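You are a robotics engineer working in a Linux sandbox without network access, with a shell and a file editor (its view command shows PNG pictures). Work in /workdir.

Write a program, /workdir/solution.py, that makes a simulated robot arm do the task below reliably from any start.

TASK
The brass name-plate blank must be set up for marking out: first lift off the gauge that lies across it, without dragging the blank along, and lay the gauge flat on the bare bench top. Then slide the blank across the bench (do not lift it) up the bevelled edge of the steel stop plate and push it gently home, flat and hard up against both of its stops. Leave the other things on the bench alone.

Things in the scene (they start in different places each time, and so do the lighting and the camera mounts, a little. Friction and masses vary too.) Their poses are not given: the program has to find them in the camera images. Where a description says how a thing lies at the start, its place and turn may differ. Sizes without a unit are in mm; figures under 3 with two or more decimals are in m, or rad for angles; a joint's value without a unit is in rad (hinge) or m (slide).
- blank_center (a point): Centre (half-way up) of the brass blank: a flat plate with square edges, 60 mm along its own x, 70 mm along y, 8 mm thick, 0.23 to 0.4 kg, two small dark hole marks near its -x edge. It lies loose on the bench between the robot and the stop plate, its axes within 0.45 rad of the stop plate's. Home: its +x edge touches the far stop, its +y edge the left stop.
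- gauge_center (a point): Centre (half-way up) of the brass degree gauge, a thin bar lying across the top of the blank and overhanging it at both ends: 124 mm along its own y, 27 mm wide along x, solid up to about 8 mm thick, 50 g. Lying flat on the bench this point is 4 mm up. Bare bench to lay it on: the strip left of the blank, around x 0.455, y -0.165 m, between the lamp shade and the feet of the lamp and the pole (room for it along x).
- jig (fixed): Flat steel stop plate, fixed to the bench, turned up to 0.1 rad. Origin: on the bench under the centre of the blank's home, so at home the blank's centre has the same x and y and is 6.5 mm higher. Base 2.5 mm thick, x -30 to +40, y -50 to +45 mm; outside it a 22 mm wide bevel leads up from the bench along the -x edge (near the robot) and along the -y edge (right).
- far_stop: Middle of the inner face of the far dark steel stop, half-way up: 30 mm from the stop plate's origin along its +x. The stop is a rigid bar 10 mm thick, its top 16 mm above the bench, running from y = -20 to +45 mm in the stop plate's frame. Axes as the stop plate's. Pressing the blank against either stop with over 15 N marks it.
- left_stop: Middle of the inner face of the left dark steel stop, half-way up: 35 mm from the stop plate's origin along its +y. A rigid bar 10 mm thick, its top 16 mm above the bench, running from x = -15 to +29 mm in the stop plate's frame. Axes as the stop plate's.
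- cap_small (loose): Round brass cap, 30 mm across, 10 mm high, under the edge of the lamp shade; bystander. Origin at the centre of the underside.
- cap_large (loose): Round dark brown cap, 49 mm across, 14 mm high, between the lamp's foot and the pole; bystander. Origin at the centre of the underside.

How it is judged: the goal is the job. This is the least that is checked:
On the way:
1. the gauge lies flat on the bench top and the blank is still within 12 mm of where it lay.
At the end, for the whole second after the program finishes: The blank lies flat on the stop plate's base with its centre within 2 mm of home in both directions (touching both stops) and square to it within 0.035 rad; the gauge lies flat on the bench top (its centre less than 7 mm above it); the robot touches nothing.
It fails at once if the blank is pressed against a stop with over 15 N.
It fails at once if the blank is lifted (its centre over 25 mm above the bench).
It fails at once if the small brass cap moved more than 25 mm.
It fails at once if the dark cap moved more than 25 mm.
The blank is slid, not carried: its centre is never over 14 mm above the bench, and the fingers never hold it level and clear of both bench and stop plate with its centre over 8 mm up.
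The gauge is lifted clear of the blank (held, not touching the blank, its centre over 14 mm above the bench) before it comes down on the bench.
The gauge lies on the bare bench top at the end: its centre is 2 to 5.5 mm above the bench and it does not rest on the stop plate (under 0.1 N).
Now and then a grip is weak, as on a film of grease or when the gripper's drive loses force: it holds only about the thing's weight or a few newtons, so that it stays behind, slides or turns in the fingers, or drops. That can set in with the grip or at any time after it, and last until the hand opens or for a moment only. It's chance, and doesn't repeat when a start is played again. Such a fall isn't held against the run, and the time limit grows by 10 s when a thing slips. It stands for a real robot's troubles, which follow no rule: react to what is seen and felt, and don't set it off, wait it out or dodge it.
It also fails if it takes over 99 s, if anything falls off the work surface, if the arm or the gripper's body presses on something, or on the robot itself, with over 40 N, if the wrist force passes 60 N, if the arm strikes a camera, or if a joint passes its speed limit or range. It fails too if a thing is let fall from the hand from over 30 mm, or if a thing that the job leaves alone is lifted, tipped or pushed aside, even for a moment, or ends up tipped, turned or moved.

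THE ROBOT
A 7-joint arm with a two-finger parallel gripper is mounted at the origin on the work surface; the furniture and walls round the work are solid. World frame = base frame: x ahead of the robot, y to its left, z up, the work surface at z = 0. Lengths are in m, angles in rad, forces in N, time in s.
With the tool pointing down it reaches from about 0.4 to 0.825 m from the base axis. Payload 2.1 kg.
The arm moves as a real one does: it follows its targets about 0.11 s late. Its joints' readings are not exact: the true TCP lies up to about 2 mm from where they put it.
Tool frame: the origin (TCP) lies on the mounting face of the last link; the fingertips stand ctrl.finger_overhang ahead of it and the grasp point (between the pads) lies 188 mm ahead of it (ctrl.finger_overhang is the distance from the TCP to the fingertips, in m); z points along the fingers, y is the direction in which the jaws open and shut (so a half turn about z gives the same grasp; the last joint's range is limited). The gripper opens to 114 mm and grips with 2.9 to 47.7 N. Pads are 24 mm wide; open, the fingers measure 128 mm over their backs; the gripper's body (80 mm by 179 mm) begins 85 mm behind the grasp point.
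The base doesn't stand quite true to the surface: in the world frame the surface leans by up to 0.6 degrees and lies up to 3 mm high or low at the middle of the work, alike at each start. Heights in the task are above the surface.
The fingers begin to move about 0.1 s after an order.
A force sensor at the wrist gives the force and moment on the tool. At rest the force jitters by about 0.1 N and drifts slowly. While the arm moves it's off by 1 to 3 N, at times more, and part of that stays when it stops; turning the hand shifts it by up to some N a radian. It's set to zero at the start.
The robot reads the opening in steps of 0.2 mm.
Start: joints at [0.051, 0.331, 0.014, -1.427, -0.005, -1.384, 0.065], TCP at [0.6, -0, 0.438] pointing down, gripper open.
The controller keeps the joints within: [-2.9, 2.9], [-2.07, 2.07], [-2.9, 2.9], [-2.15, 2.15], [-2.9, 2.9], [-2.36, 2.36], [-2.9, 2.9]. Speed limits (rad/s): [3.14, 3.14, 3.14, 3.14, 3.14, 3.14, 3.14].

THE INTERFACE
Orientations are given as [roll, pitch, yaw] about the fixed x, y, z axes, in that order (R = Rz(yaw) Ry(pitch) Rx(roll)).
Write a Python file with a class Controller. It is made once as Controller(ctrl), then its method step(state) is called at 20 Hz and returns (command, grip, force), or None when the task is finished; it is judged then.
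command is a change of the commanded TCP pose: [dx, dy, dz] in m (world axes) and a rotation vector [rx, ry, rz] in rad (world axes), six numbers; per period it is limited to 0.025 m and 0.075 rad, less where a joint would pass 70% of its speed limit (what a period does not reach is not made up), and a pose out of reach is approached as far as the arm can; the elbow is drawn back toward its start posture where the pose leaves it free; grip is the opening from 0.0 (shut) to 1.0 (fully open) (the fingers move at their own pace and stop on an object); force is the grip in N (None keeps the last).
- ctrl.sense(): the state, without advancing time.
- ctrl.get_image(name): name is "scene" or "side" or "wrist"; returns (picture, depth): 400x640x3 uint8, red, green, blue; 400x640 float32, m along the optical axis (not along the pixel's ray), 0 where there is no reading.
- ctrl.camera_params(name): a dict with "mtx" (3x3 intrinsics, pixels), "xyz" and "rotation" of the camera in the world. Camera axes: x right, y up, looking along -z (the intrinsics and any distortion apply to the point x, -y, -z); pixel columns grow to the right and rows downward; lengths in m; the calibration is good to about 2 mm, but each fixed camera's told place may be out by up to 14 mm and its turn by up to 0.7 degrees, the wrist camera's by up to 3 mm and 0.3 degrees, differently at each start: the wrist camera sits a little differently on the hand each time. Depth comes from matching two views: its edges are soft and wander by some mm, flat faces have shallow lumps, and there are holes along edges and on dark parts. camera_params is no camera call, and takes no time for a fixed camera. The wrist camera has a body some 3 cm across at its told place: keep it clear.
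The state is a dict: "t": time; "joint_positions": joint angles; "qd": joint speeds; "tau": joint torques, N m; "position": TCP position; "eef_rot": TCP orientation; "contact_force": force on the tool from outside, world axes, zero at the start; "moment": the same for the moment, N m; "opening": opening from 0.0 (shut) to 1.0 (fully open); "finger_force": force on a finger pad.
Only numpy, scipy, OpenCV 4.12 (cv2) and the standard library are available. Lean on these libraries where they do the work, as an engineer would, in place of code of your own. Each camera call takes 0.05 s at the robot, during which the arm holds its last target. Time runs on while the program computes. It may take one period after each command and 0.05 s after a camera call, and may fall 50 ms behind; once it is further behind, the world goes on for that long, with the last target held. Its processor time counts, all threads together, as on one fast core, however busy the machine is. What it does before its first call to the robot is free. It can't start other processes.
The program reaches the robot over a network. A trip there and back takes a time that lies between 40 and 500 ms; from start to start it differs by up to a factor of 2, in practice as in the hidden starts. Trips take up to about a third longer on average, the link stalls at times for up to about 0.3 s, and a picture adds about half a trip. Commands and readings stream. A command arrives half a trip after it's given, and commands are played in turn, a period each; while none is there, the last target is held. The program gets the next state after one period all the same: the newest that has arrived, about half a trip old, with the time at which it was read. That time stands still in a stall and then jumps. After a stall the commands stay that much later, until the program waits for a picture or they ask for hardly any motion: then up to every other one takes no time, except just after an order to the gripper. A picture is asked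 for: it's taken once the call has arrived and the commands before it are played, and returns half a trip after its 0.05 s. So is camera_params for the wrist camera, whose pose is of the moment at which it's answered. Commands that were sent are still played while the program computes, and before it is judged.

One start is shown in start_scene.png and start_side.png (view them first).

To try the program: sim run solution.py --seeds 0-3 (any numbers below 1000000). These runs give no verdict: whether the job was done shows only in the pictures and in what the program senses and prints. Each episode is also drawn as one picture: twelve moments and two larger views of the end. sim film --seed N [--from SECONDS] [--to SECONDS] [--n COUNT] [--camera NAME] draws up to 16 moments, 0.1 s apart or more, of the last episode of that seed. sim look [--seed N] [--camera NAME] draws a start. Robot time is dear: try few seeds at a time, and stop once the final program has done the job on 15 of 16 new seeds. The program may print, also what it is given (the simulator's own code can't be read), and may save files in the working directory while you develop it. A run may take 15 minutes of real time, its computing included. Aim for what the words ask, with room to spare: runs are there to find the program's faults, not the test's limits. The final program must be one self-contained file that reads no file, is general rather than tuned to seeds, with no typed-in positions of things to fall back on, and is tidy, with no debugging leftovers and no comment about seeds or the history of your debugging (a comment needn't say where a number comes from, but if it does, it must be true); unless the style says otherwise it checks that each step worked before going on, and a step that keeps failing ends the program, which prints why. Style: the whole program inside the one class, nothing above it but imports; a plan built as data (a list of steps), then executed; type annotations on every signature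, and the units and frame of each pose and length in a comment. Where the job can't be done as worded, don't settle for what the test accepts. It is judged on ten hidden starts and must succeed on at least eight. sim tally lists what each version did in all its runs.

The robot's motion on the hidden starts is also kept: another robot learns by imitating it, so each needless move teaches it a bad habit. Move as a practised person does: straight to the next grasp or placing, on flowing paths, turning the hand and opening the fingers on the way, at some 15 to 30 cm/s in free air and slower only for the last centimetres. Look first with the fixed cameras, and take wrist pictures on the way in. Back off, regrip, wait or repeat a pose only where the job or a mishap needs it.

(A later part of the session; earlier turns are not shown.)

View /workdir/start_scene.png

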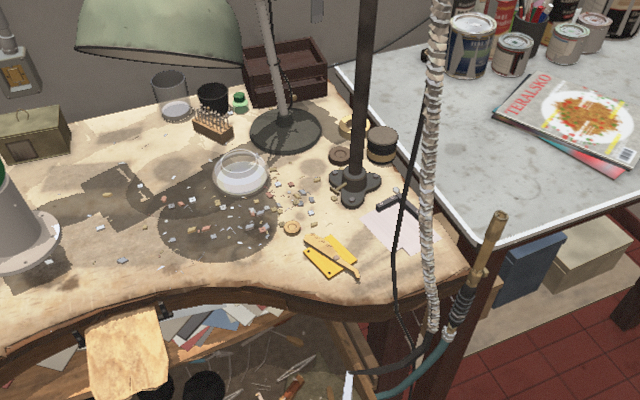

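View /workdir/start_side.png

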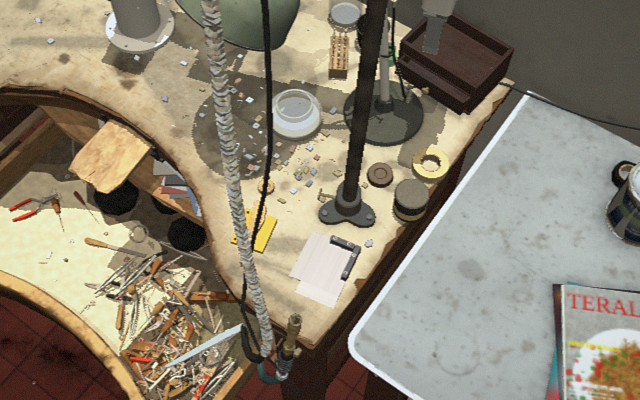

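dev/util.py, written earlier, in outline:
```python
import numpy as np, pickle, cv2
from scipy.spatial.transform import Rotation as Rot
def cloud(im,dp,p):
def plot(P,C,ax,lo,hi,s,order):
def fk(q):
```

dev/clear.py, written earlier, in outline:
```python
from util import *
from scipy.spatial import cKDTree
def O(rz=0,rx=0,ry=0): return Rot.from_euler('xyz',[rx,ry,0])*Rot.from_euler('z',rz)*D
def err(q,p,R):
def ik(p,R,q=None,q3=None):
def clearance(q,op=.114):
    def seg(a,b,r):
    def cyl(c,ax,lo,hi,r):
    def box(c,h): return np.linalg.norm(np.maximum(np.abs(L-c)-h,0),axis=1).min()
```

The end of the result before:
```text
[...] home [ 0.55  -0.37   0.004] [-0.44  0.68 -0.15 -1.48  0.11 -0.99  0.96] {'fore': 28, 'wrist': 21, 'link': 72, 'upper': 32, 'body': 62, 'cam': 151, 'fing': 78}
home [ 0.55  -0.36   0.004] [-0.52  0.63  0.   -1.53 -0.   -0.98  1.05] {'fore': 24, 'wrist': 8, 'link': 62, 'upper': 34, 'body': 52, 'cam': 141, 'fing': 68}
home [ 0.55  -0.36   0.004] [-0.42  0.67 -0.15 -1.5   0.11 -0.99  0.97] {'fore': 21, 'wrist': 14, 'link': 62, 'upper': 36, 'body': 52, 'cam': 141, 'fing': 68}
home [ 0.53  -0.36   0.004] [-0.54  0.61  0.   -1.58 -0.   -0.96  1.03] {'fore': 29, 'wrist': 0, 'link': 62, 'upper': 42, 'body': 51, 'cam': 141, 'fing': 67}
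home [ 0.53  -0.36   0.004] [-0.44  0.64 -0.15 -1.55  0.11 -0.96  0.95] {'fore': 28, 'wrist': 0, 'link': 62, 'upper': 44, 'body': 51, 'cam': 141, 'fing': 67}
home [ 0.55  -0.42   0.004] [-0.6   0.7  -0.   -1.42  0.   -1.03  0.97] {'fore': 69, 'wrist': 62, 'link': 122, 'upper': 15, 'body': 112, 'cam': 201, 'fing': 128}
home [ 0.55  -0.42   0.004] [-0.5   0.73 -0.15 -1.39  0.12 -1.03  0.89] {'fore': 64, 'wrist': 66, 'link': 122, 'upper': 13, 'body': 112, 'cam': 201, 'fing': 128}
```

```bash
cd /workdir/dev; cat > v5.py <<'E'
from util import *
out=[]
for f,ii in [('probe.pkl',(6,9)),('probe2.pkl',(6,7))]:
  log,pics=pickle.load(open(f,'rb'))
  for im,dp,p,st in pics:
    if p['mtx'][0,0]<420:
        R=Rot.from_euler('xyz',st['eef_rot']);print(R.inv().apply(p['xyz']-st['position']).round(4),(R.inv()*Rot.from_euler('xyz',p['rotation'])).as_euler('xyz').round(4),p['mtx'][[0,0,1],[0,2,2]].round(1))
  for i in ii:
    im,dp,p,st=pics[i];w=cloud(im,dp,p)
    H=cv2.applyColorMap(np.clip((w[...,2]+.008)/.03*255,0,255).astype(np.uint8),cv2.COLORMAP_TURBO);H[dp==0]=0
    lab=im.astype(float)+1; s=np.log(lab[...,0]/lab[...,2])
    S=cv2.applyColorMap(np.clip((s+.2)/1.6*255,0,255).astype(np.uint8),cv2.COLORMAP_TURBO)
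    out.append(np.hstack([im[...,::-1],H,S]))
cv2.imwrite('a.png',np.vstack(out))
cv2.imwrite('b.png',cv2.resize(im[40:310,230:410,::-1],None,fx=4,fy=4,interpolation=cv2.INTER_CUBIC))
E
python v5.py
```

View /workdir/dev/a.png

View /workdir/dev/b.png

```text
[0.0666 0.0084 0.0184] [2.9126e+00 1.3000e-03 1.5709e+00] [401.6 318.5 199.5]
[0.0666 0.0084 0.0184] [2.9126e+00 1.3000e-03 1.5709e+00] [401.6 318.5 199.5]
[0.0666 0.0084 0.0184] [2.9126e+00 1.3000e-03 1.5709e+00] [401.6 318.5 199.5]
[0.0666 0.0084 0.0184] [2.9126e+00 1.3000e-03 1.5708e+00] [401.6 318.5 199.5]
[0.0666 0.0084 0.0184] [2.9126e+00 1.3000e-03 1.5709e+00] [401.6 318.5 199.5]
[0.0666 0.0084 0.0184] [2.9126e+00 1.3000e-03 1.5709e+00] [401.6 318.5 199.5]
[0.0666 0.0084 0.0184] [2.9126e+00 1.3000e-03 1.5709e+00] [401.6 318.5 199.5]
[0.0666 0.0084 0.0185] [2.9126e+00 1.3000e-03 1.5709e+00] [401.6 318.5 199.5]
[0.0666 0.0084 0.0184] [2.9126e+00 1.3000e-03 1.5709e+00] [401.6 318.5 199.5]
[0.0666 0.0084 0.0185] [2.9126e+00 1.4000e-03 1.5709e+00] [401.6 318.5 199.5]
[0.0666 0.0084 0.0185] [2.9126e+00 1.3000e-03 1.5709e+00] [401.6 318.5 199.5]
[0.0666 0.0084 0.0184] [2.9126e+00 1.3000e-03 1.5709e+00] [401.6 318.5 199.5]
[0.0666 0.0084 0.0184] [2.9126e+00 1.3000e-03 1.5709e+00] [401.6 318.5 199.5]
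[0.0666 0.0084 0.0184] [2.9126e+00 1.3000e-03 1.5709e+00] [401.6 318.5 199.5]
```

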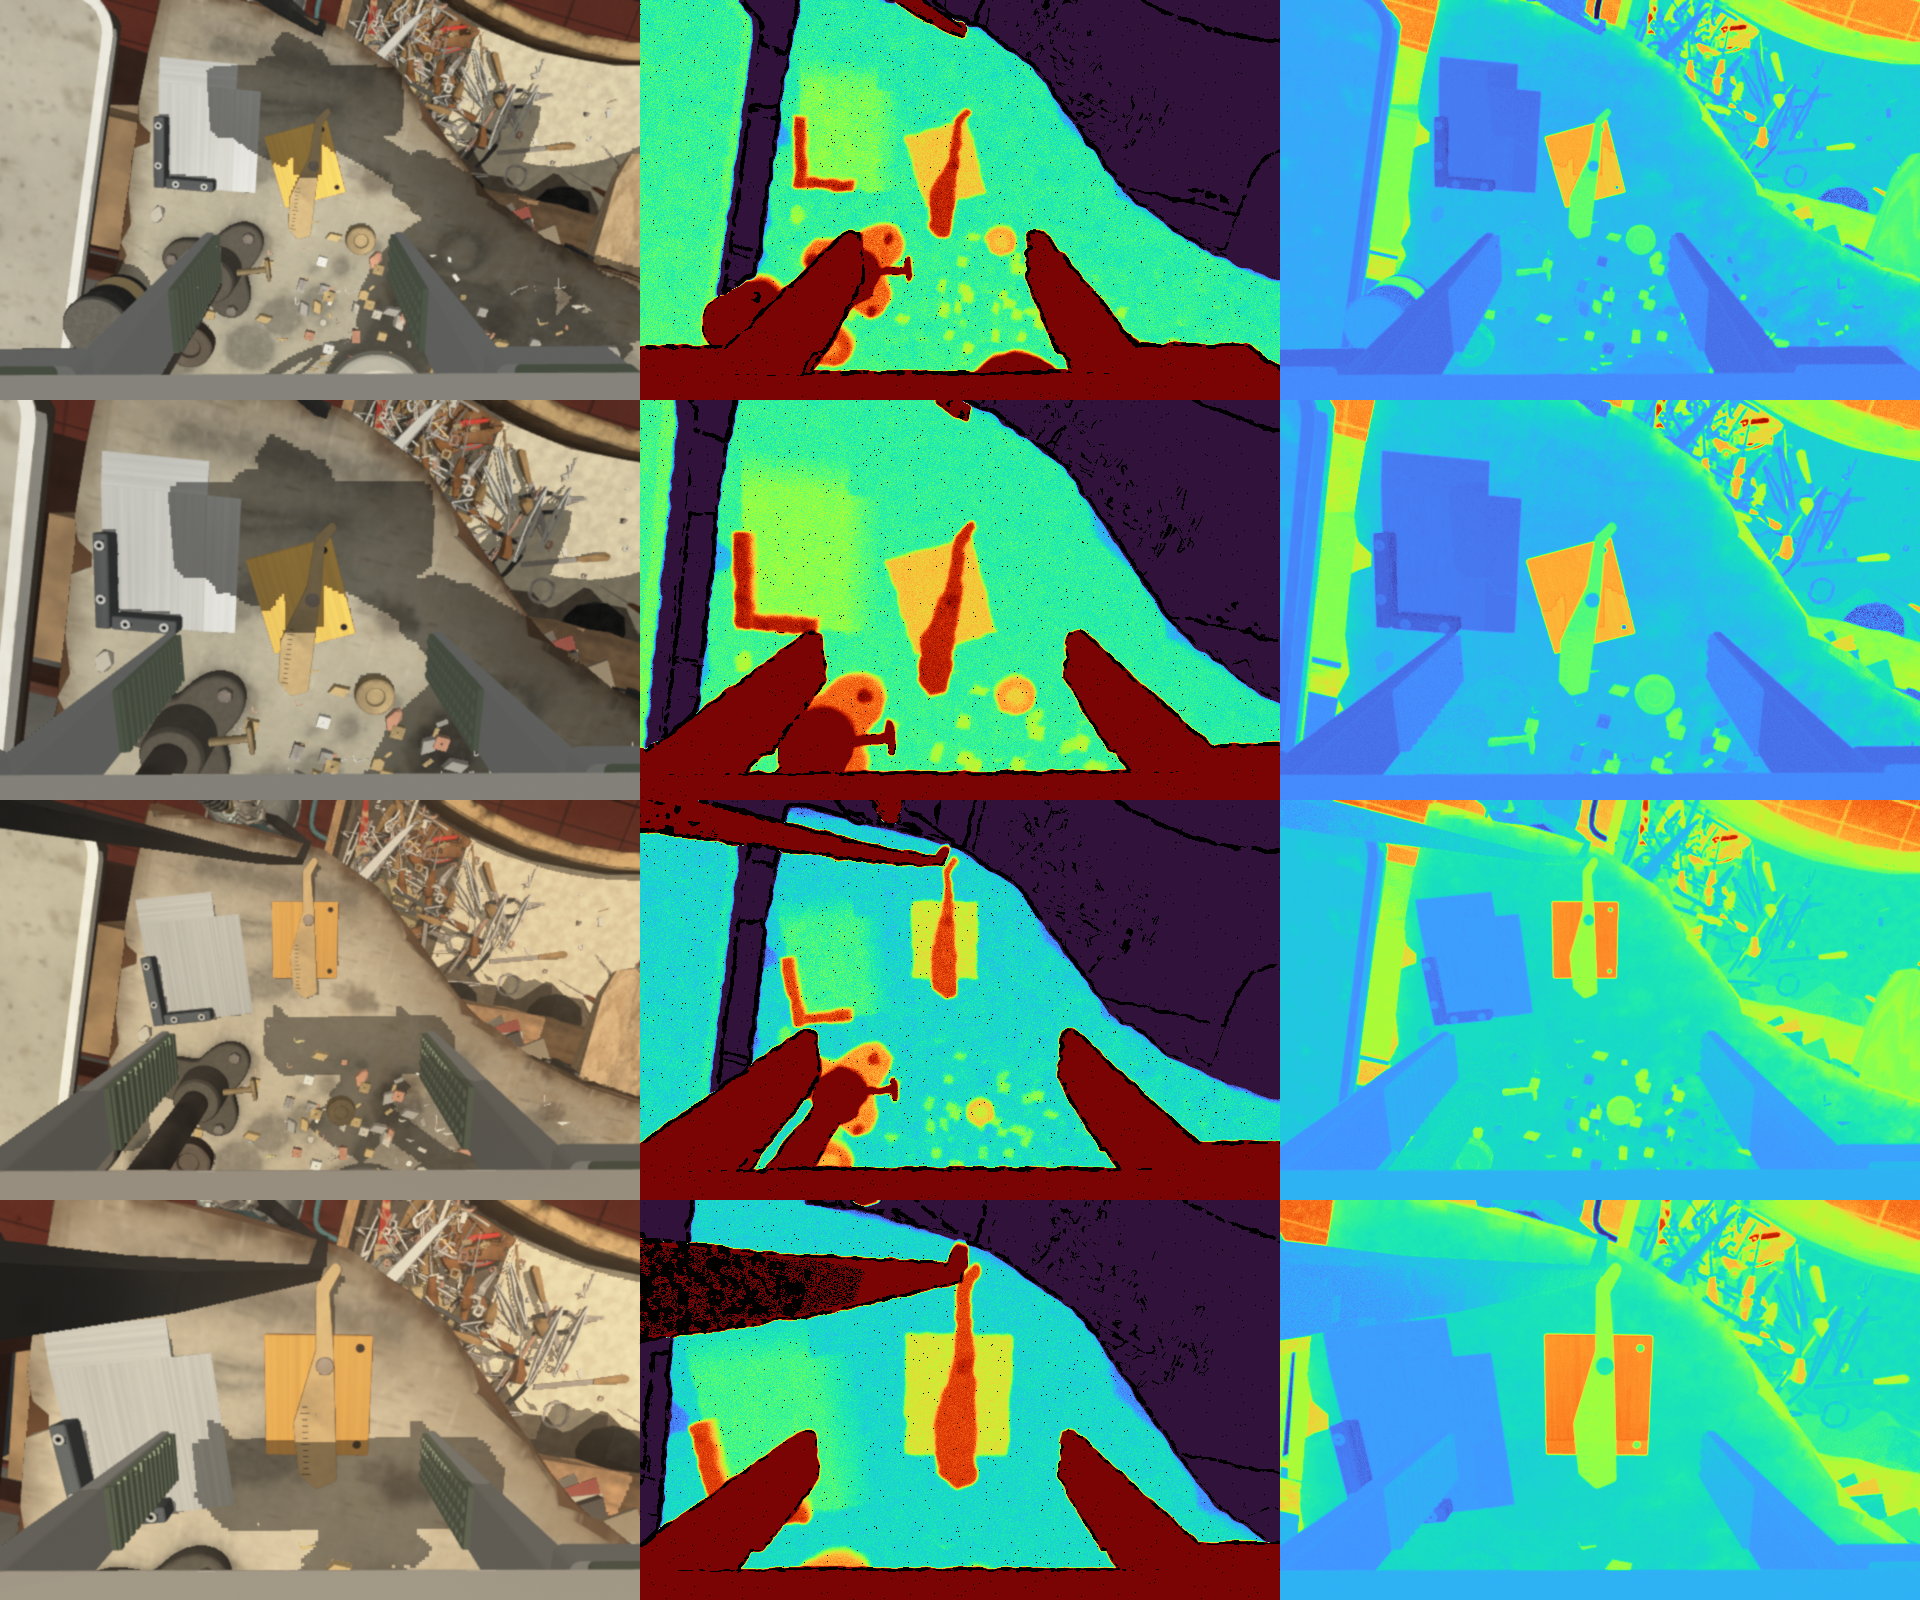

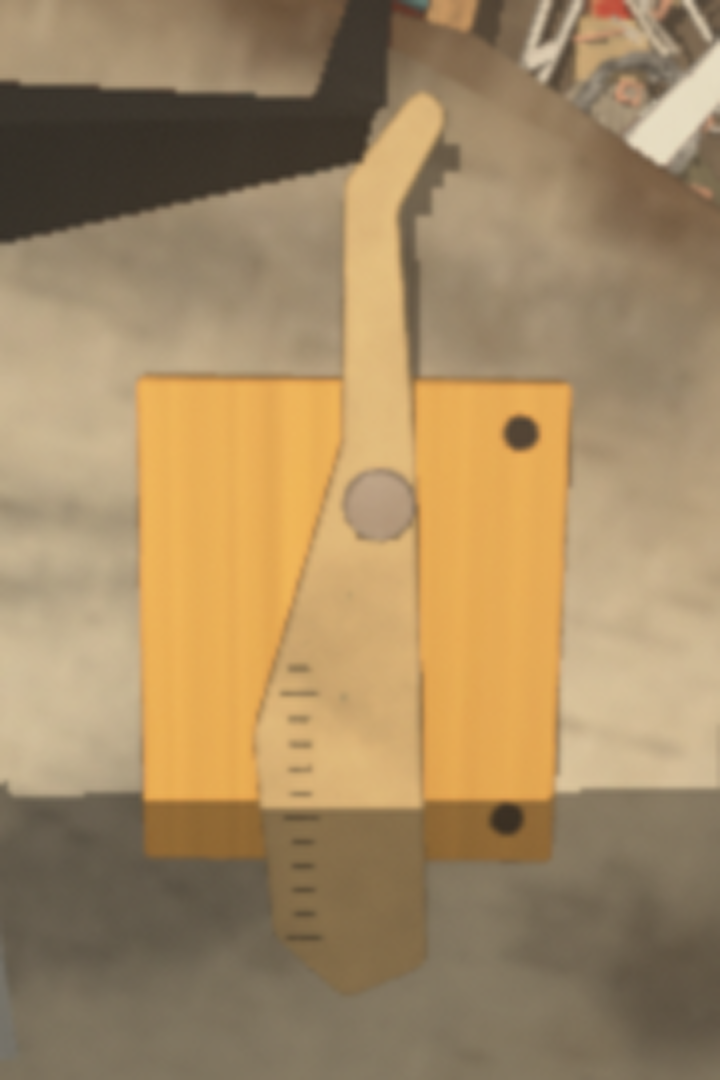

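```bash
cd /workdir/dev; cat > route.py <<'E'
from clear import *
from scipy.interpolate import CubicSpline, PchipInterpolator
def RR(y,l): return Rot.from_euler('ZY',[y,l])*D
def check(W,n=24,op=.05,verbose=True):
    W=np.array(W,float);s=np.r_[0,np.cumsum(np.linalg.norm(np.diff(W[:,:3],axis=0),axis=1))]
    f=PchipInterpolator(s,W);q=None;mn={}
    for w in f(np.linspace(0,s[-1],n)):
        R=RR(w[3],w[4]);c={}
        for q3 in (0.02,-.14):
            q=ik(w[:3]-R.apply([0,0,.199]),R,q,q3)
            for k,v in clearance(q,op).items(): c[k]=min(c.get(k,1),v)
        if verbose: print(w.round(3),q.round(2)[[3,5,6]],{k:int(v*1000) for k,v in c.items()})
        for k in c: mn[k]=min(mn.get(k,1),c[k])
    return {k:int(v*1000) for k,v in mn.items()}
if __name__=='__main__':
    print(check([(.6,0,.239,0,0),(.565,-.09,.28,-.45,0),(.475,-.16,.30,-.7,0),(.42,-.24,.27,-.9,0),(.425,-.32,.2,-1.57,0)],op=.06))
    log,pics=pickle.load(open('probe2.pkl','rb'))
    im,dp,p,st=pics[4];w,c=clean(im,dp,p);Rs,E,W,T=fk(st['joint_positions']);m=(w[:,0]<.17)&(w[:,2]>.1)
    L=(w[m]-[0,0,.2136])@Rs[1];print(len(L))
    cv2.imwrite('a.png',np.hstack([plot(L,c[m],(1,2),(-.15,-.15),(.2,.4),1500,L[:,0]),plot(L,c[m],(0,2),(-.15,-.15),(.2,.4),1500,L[:,1])]))
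E
python route.py
```

View /workdir/dev/a.png

```text
[0.6   0.    0.239 0.    0.   ] [-1.4  -1.39  0.02] {'fore': 38, 'wrist': 89, 'link': 58, 'upper': 157, 'body': 35, 'cam': 134, 'fing': 51}
[ 0.597 -0.018  0.248 -0.097  0.   ] [-1.39 -1.4   0.09] {'fore': 36, 'wrist': 90, 'link': 55, 'upper': 156, 'body': 32, 'cam': 131, 'fing': 47}
[ 0.592 -0.035  0.256 -0.188  0.   ] [-1.39 -1.42  0.15] {'fore': 36, 'wrist': 90, 'link': 54, 'upper': 156, 'body': 30, 'cam': 131, 'fing': 43}
[ 0.586 -0.051  0.264 -0.272  0.   ] [-1.39 -1.43  0.21] {'fore': 38, 'wrist': 90, 'link': 55, 'upper': 157, 'body': 31, 'cam': 131, 'fing': 41}
[ 0.578 -0.067  0.271 -0.348  0.   ] [-1.39 -1.44  0.26] {'fore': 41, 'wrist': 89, 'link': 56, 'upper': 157, 'body': 31, 'cam': 133, 'fing': 39}
[ 0.57  -0.081  0.277 -0.414  0.   ] [-1.4  -1.45  0.3 ] {'fore': 45, 'wrist': 88, 'link': 60, 'upper': 158, 'body': 31, 'cam': 118, 'fing': 39}
[ 0.561 -0.095  0.282 -0.469  0.   ] [-1.41 -1.46  0.34] {'fore': 49, 'wrist': 86, 'link': 63, 'upper': 159, 'body': 32, 'cam': 99, 'fing': 39}
[ 0.549 -0.107  0.286 -0.517  0.   ] [-1.43 -1.46  0.36] {'fore': 55, 'wrist': 83, 'link': 66, 'upper': 161, 'body': 27, 'cam': 79, 'fing': 36}
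[ 0.534 -0.118  0.291 -0.559  0.   ] [-1.45 -1.47  0.38] {'fore': 61, 'wrist': 79, 'link': 69, 'upper': 163, 'body': 25, 'cam': 60, 'fing': 38}
[ 0.518 -0.128  0.294 -0.597  0.   ] [-1.48 -1.47  0.4 ] {'fore': 66, 'wrist': 72, 'link': 69, 'upper': 166, 'body': 20, 'cam': 44, 'fing': 46}
[ 0.501 -0.139  0.298 -0.633  0.   ] [-1.5  -1.47  0.41] {'fore': 71, 'wrist': 64, 'link': 67, 'upper': 168, 'body': 17, 'cam': 30, 'fing': 58}
[ 0.486 -0.15   0.299 -0.669  0.   ] [-1.53 -1.47  0.42] {'fore': 77, 'wrist': 61, 'link': 62, 'upper': 170, 'body': 26, 'cam': 20, 'fing': 57}
[ 0.473 -0.162  0.3   -0.706  0.   ] [-1.55 -1.47  0.43] {'fore': 83, 'wrist': 62, 'link': 57, 'upper': 171, 'body': 23, 'cam': 17, 'fing': 48}
[ 0.46  -0.176  0.298 -0.74   0.   ] [-1.57 -1.46  0.44] {'fore': 90, 'wrist': 64, 'link': 54, 'upper': 170, 'body': 19, 'cam': 23, 'fing': 43}
[ 0.447 -0.19   0.294 -0.771  0.   ] [-1.59 -1.45  0.43] {'fore': 95, 'wrist': 65, 'link': 55, 'upper': 170, 'body': 15, 'cam': 35, 'fing': 37}
[ 0.434 -0.206  0.287 -0.802  0.   ] [-1.62 -1.44  0.43] {'fore': 87, 'wrist': 67, 'link': 58, 'upper': 169, 'body': 14, 'cam': 49, 'fing': 33}
[ 0.425 -0.221  0.28  -0.839  0.   ] [-1.63 -1.42  0.43] {'fore': 81, 'wrist': 66, 'link': 62, 'upper': 167, 'body': 12, 'cam': 62, 'fing': 33}
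[ 0.42  -0.236  0.272 -0.884  0.   ] [-1.64 -1.4   0.44] {'fore': 73, 'wrist': 60, 'link': 65, 'upper': 164, 'body': 16, 'cam': 74, 'fing': 37}
[ 0.42  -0.25   0.264 -0.947  0.   ] [-1.64 -1.39  0.47] {'fore': 65, 'wrist': 50, 'link': 66, 'upper': 160, 'body': 23, 'cam': 85, 'fing': 46}
[ 0.42  -0.264  0.254 -1.034  0.   ] [-1.64 -1.37  0.53] {'fore': 58, 'wrist': 39, 'link': 65, 'upper': 156, 'body': 18, 'cam': 99, 'fing': 55}
[ 0.421 -0.278  0.243 -1.144  0.   ] [-1.64 -1.34  0.61] {'fore': 55, 'wrist': 27, 'link': 67, 'upper': 153, 'body': 19, 'cam': 114, 'fing': 64}
[ 0.421 -0.292  0.23  -1.272  0.   ] [-1.65 -1.32  0.72] {'fore': 53, 'wrist': 18, 'link': 70, 'upper': 148, 'body': 24, 'cam': 128, 'fing': 72}
[ 0.423 -0.306  0.215 -1.416  0.   ] [-1.65 -1.29  0.83] {'fore': 53, 'wrist': 15, 'link': 74, 'upper': 143, 'body': 24, 'cam': 143, 'fing': 73}
[ 0.425 -0.32   0.2   -1.57   0.   ] [-1.64 -1.26  0.96] {'fore': 57, 'wrist': 16, 'link': 80, 'upper': 138, 'body': 23, 'cam': 154, 'fing': 77}
{'fore': 36, 'wrist': 15, 'link': 54, 'upper': 138, 'body': 12, 'cam': 17, 'fing': 33}
10870
```

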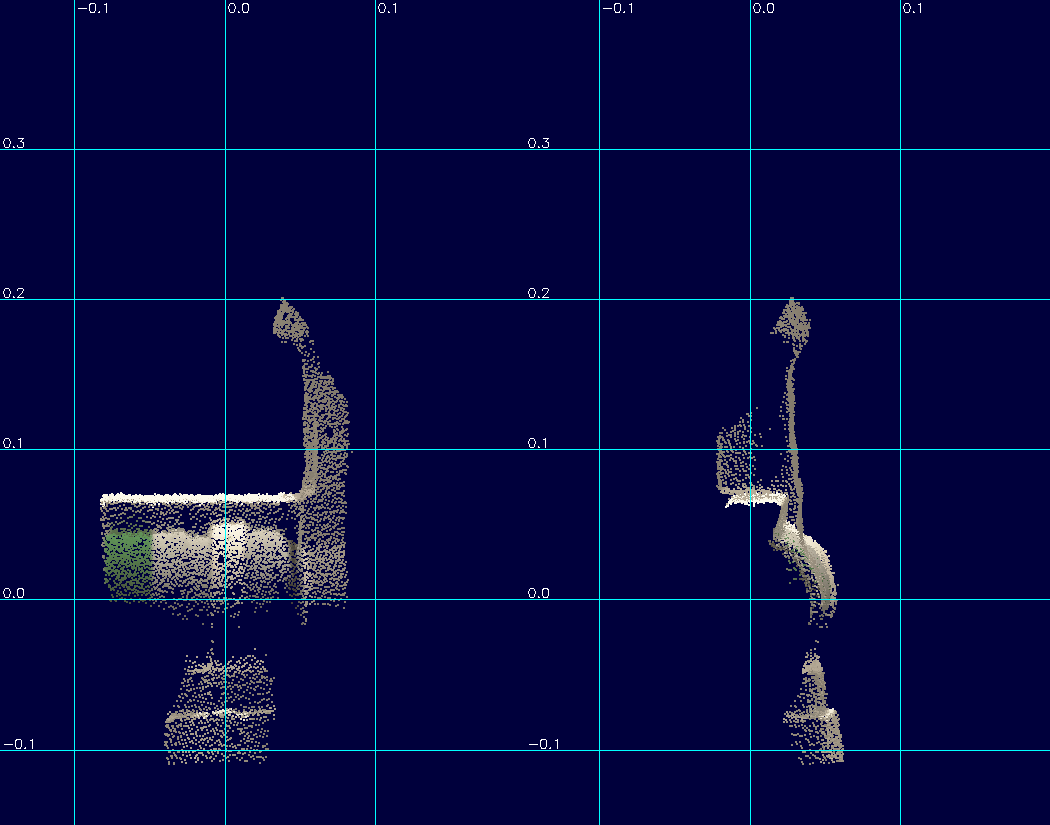

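```bash
cd /workdir; cat > dev/cap2.py <<'E'
import numpy as np, pickle, os
from scipy.spatial.transform import Rotation as Rot
from scipy.interpolate import PchipInterpolator
D=Rot.from_euler('xyz',[np.pi,0,0])
def RR(y,l): return Rot.from_euler('ZY',[y,l])*D
class Controller:
    def __init__(s, ctrl):
        s.c=ctrl; s.g=s.run(); s.log=[]; s.pics=[]
    def pic(s,n):
        im,dp=s.c.get_image(n); s.pics.append((im,dp,s.c.camera_params(n),s.c.sense()))
    def run(s):
        s.pic('scene'); s.pic('side')
        W=np.array([(.6,0,.239,0,0),(.565,-.10,.29,-.5,0),(.475,-.16,.32,-.65,0),(.42,-.245,.31,-.8,0),(.41,-.335,.21,-1.57,0)])
        u=np.r_[0,np.cumsum(np.linalg.norm(np.diff(W[:,:3],axis=0),axis=1))];f=PchipInterpolator(u,W)
        p=np.array([.6,0,.438]);R=D
        for a in np.linspace(0,1,56)[1:]:
            w=f(u[-1]*(3*a*a-2*a**3));Q=RR(w[3],w[4]);q=w[:3]-Q.apply([0,0,.199])
            s.cmd=(q,Q)
            yield np.r_[q-p,(Q*R.inv()).as_rotvec()],1.0,None
            p,R=q,Q
        for i in range(3): yield np.zeros(6),1.0,None
        s.pic('wrist'); st=s.c.sense(); print(st['t'],(st['position']-p).round(4),(Rot.from_euler('xyz',st['eef_rot'])*R.inv()).as_rotvec().round(4),st['joint_positions'].round(2),st['contact_force'].round(1),[round(x[3]['t'],2) for x in s.pics])
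    def step(s,st):
        s.log.append(st)
        r=next(s.g,None)
        if r is None:
            k=int(abs(s.pics[0][2]['xyz'][0])*1e7)
            pickle.dump((s.log,s.pics),open(f'/workdir/dev/view_{k}.pkl','wb'))
        return r
E
sim run dev/cap2.py --seeds 2-11; cd dev; python - <<'E'
from util import *
import glob
I=[pickle.load(open(f,'rb'))[1][2][0][...,::-1] for f in sorted(glob.glob('view_*.pkl'))]
while len(I)%3: I.append(I[0]*0)
cv2.imwrite('a.png',np.vstack([np.hstack(I[i:i+3]) for i in range(0,len(I),3)]))
E
```

View /workdir/dev/a.png

```text
seed 2: ran (4.93 s)
  peaks (forces smoothed over 0.04 s; joint_speed as a share of its limit): {'wrist_N': 1.09, 'joint_speed': 0.28}
  printed:
    3.575 [-0.0001 -0.0004 -0.0001] [-0.0011 -0.0018 -0.0014] [-0.39  0.25 -0.27 -1.62  0.07 -1.28  0.9 ] [-1.4 -0.7  0.3] [0.16, 0.36, 3.58]
seed 3: ran (4.88 s)
  peaks (forces smoothed over 0.04 s; joint_speed as a share of its limit): {'wrist_N': 1.09, 'joint_speed': 0.28}
  printed:
    3.5333 [-0.0001 -0.0005 -0.0001] [-0.0011 -0.0019 -0.0016] [-0.39  0.25 -0.27 -1.62  0.07 -1.28  0.9 ] [-0.1 -1.7 -0.3] [0.14, 0.34, 3.53]
seed 4: ran (4.78 s)
  peaks (forces smoothed over 0.04 s; joint_speed as a share of its limit): {'wrist_N': 1.09, 'joint_speed': 0.28}
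  printed:
    3.4417 [-0.0002 -0.0005 -0.0001] [-0.0011 -0.0019 -0.0018] [-0.39  0.25 -0.27 -1.62  0.07 -1.28  0.9 ] [1.7 3.5 0.1] [0.12, 0.29, 3.44]
seed 5: ran (4.71 s)
  peaks (forces smoothed over 0.04 s; joint_speed as a share of its limit): {'wrist_N': 1.09, 'joint_speed': 0.28}
  printed:
    3.375 [-0.0002 -0.0006 -0.0001] [-0.0011 -0.002  -0.002 ] [-0.39  0.25 -0.27 -1.62  0.07 -1.28  0.9 ] [ 2.6 -1.4  0. ] [0.12, 0.26, 3.38]
seed 6: ran (4.71 s)
  peaks (forces smoothed over 0.04 s; joint_speed as a share of its limit): {'wrist_N': 1.09, 'joint_speed': 0.28}
  printed:
    3.375 [-0.0002 -0.0006 -0.    ] [-0.0011 -0.0021 -0.002 ] [-0.39  0.25 -0.27 -1.62  0.07 -1.28  0.9 ] [ 1.4 -4.2  0.1] [0.12, 0.26, 3.38]
seed 7: ran (4.78 s)
  peaks (forces smoothed over 0.04 s; joint_speed as a share of its limit): {'wrist_N': 1.09, 'joint_speed': 0.28}
  printed:
    3.45 [-0.0001 -0.0005 -0.0001] [-0.0011 -0.0019 -0.0017] [-0.39  0.25 -0.27 -1.62  0.07 -1.28  0.9 ] [-0.6 -2.6  0.2] [0.12, 0.3, 3.45]
seed 8: ran (4.98 s)
  peaks (forces smoothed over 0.04 s; joint_speed as a share of its limit): {'wrist_N': 1.09, 'joint_speed': 0.28}
  printed:
    3.625 [-0.     -0.0004 -0.0002] [-0.0011 -0.0018 -0.0013] [-0.39  0.25 -0.27 -1.62  0.07 -1.28  0.9 ] [-0.9  5.8 -0.1] [0.17, 0.39, 3.62]
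seed 9: ran (4.73 s)
  peaks (forces smoothed over 0.04 s; joint_speed as a share of its limit): {'wrist_N': 1.09, 'joint_speed': 0.28}
  printed:
    3.4083 [-0.0002 -0.0006 -0.    ] [-0.0012 -0.0021 -0.0021] [-0.39  0.25 -0.27 -1.62  0.07 -1.28  0.9 ] [-2.8 -1.9 -0.5] [0.12, 0.26, 3.41]
seed 10: ran (4.98 s)
  peaks (forces smoothed over 0.04 s; joint_speed as a share of its limit): {'wrist_N': 1.09, 'joint_speed': 0.28}
  printed:
    3.625 [-0.     -0.0004 -0.0002] [-0.0011 -0.0018 -0.0014] [-0.39  0.25 -0.27 -1.62  0.07 -1.28  0.9 ] [1.9 1.5 0.1] [0.16, 0.38, 3.62]
seed 11: ran (4.82 s)
  peaks (forces smoothed over 0.04 s; joint_speed as a share of its limit): {'wrist_N': 1.09, 'joint_speed': 0.28}
  printed:
    3.475 [-0.0002 -0.0005 -0.0001] [-0.0011 -0.0019 -0.0018] [-0.39  0.25 -0.27 -1.62  0.07 -1.28  0.9 ] [-1.   1.9  0.4] [0.13, 0.32, 3.48]
seed 2 drawn, picture: /workdir/pics/film_14_2.png
seed 3 drawn, picture: /workdir/pics/film_14_3.png
seed 4 drawn, picture: /workdir/pics/film_14_4.png
seed 5 drawn, picture: /workdir/pics/film_14_5.png
seed 6 drawn, picture: /workdir/pics/film_14_6.png
seed 7 drawn, picture: /workdir/pics/film_14_7.png
seed 8 drawn, picture: /workdir/pics/film_14_8.png
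seed 9 drawn, picture: /workdir/pics/film_14_9.png
seed 10 drawn, picture: /workdir/pics/film_14_10.png
seed 11 drawn, picture: /workdir/pics/film_14_11.png
10 run
```

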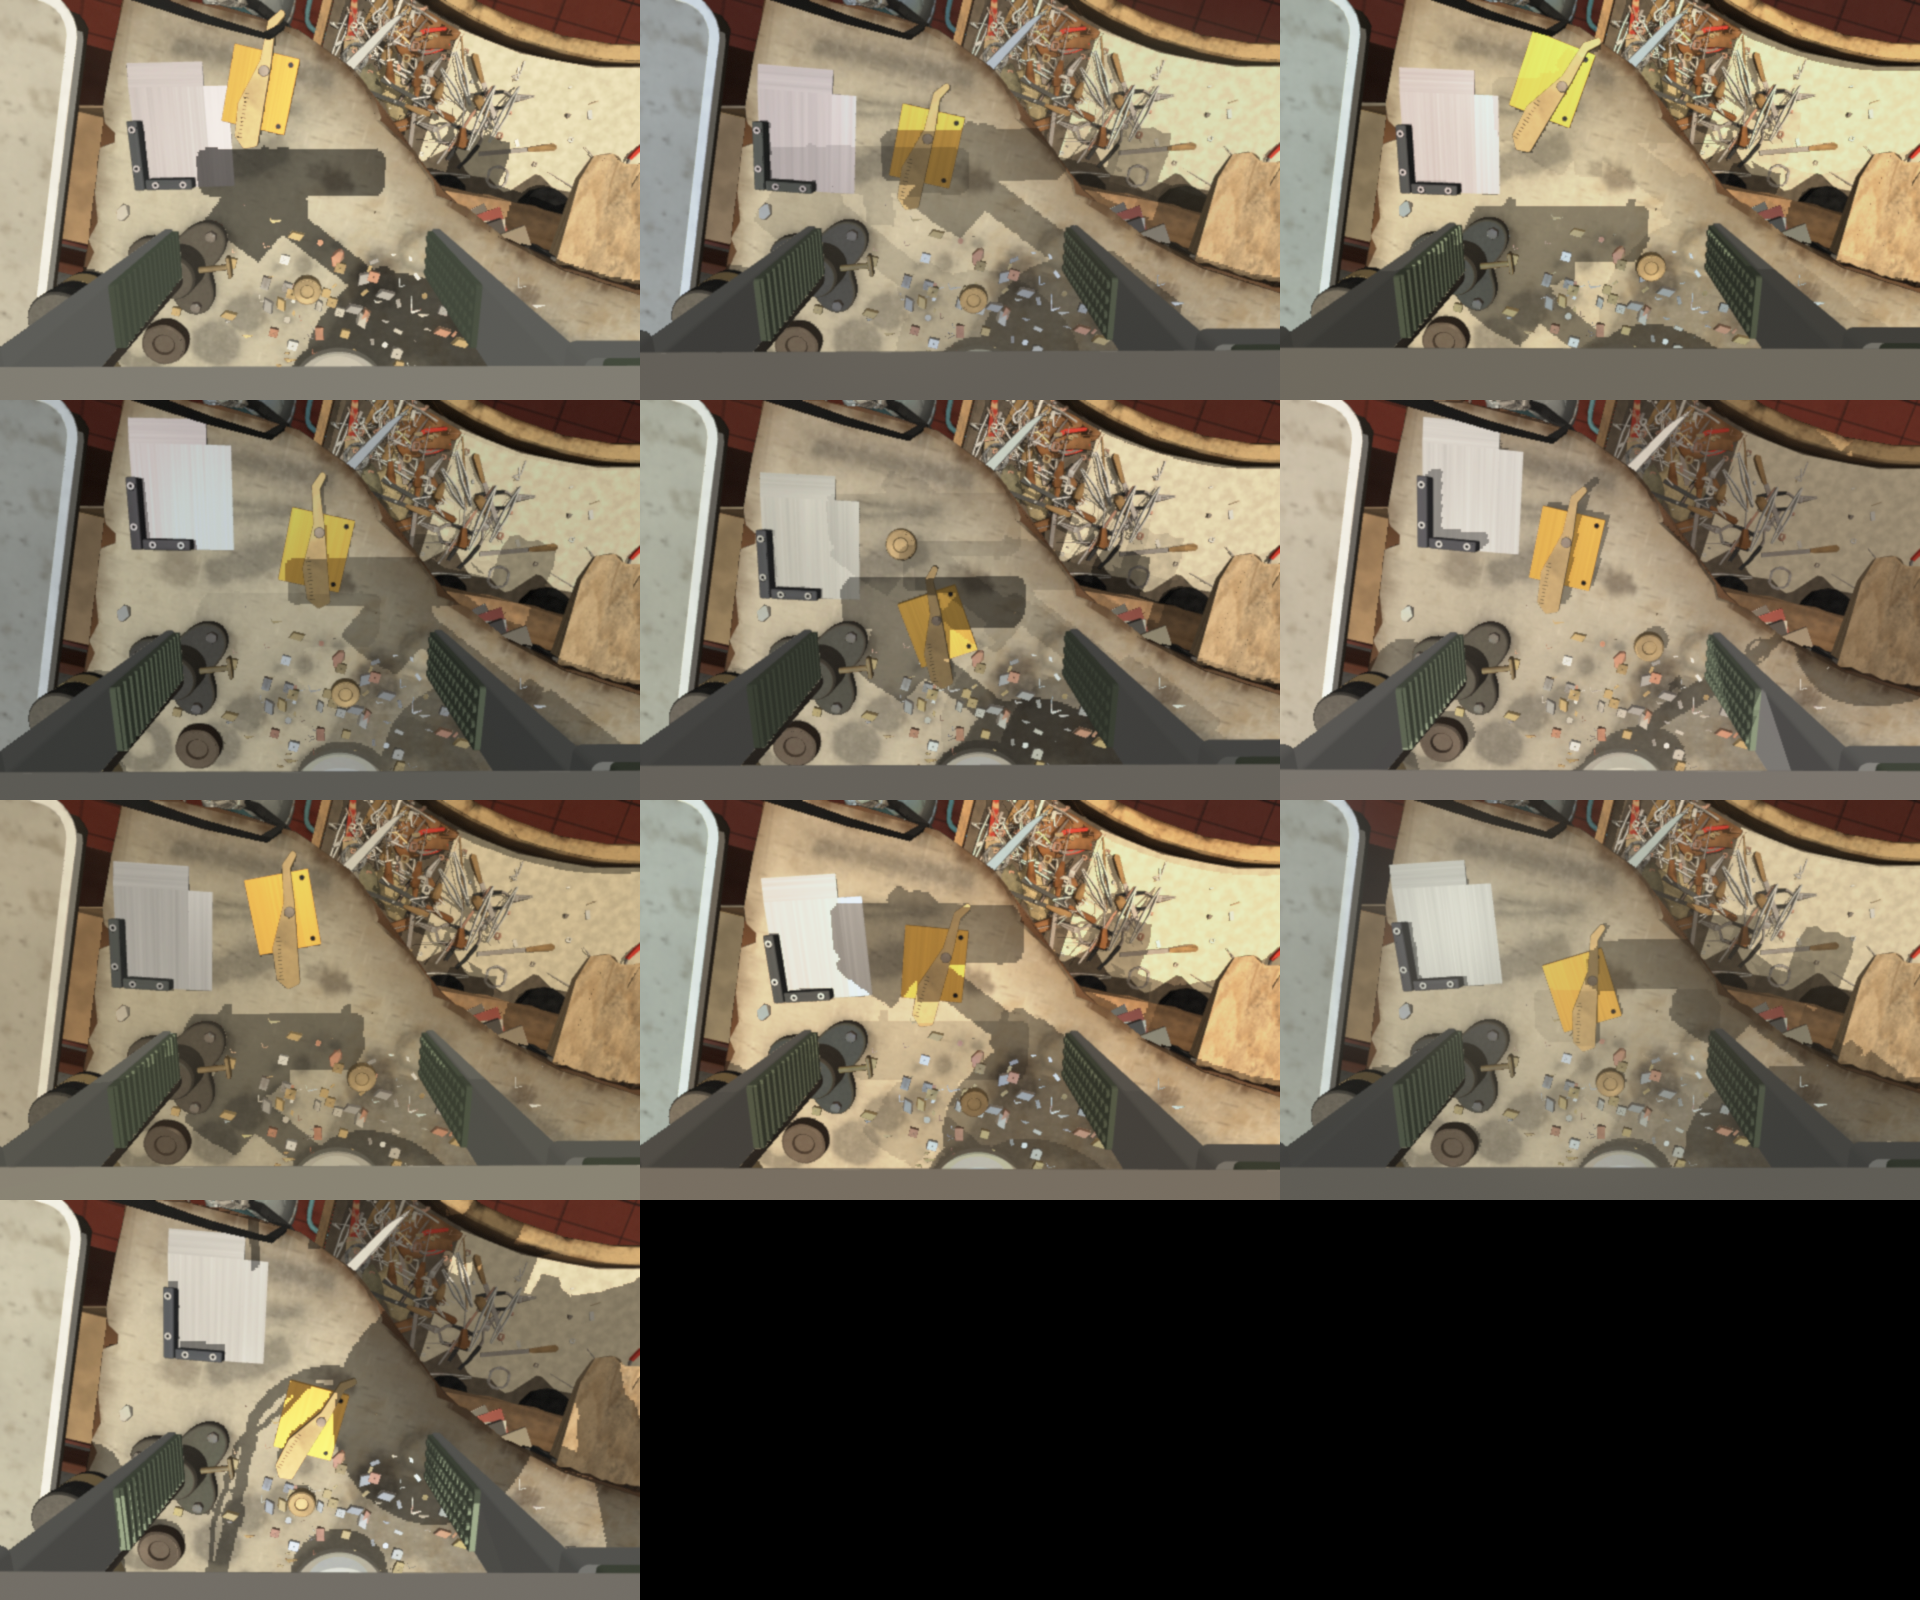

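```bash
cd /workdir; time (for s in $(seq 12 59); do sim look --seed $s --camera scene; done > dev/looks.txt); python - <<'E'
import cv2,numpy as np
F=[l.split()[-1] for l in open('/workdir/dev/looks.txt')]
I=[]
for k,f in enumerate(F):
    im=cv2.resize(cv2.imread(f)[150:330,220:460],None,fx=1.3,fy=1.3,interpolation=cv2.INTER_CUBIC);cv2.putText(im,str(12+k),(3,18),0,.6,(0,0,255),2);I.append(im)
cv2.imwrite('/workdir/dev/a.png',np.vstack([np.hstack(I[i:i+6]) for i in range(0,48,6)]))
E
```

View /workdir/dev/a.png

```text

real	1m31.509s
user	0m1.281s
sys	0m0.247s
```

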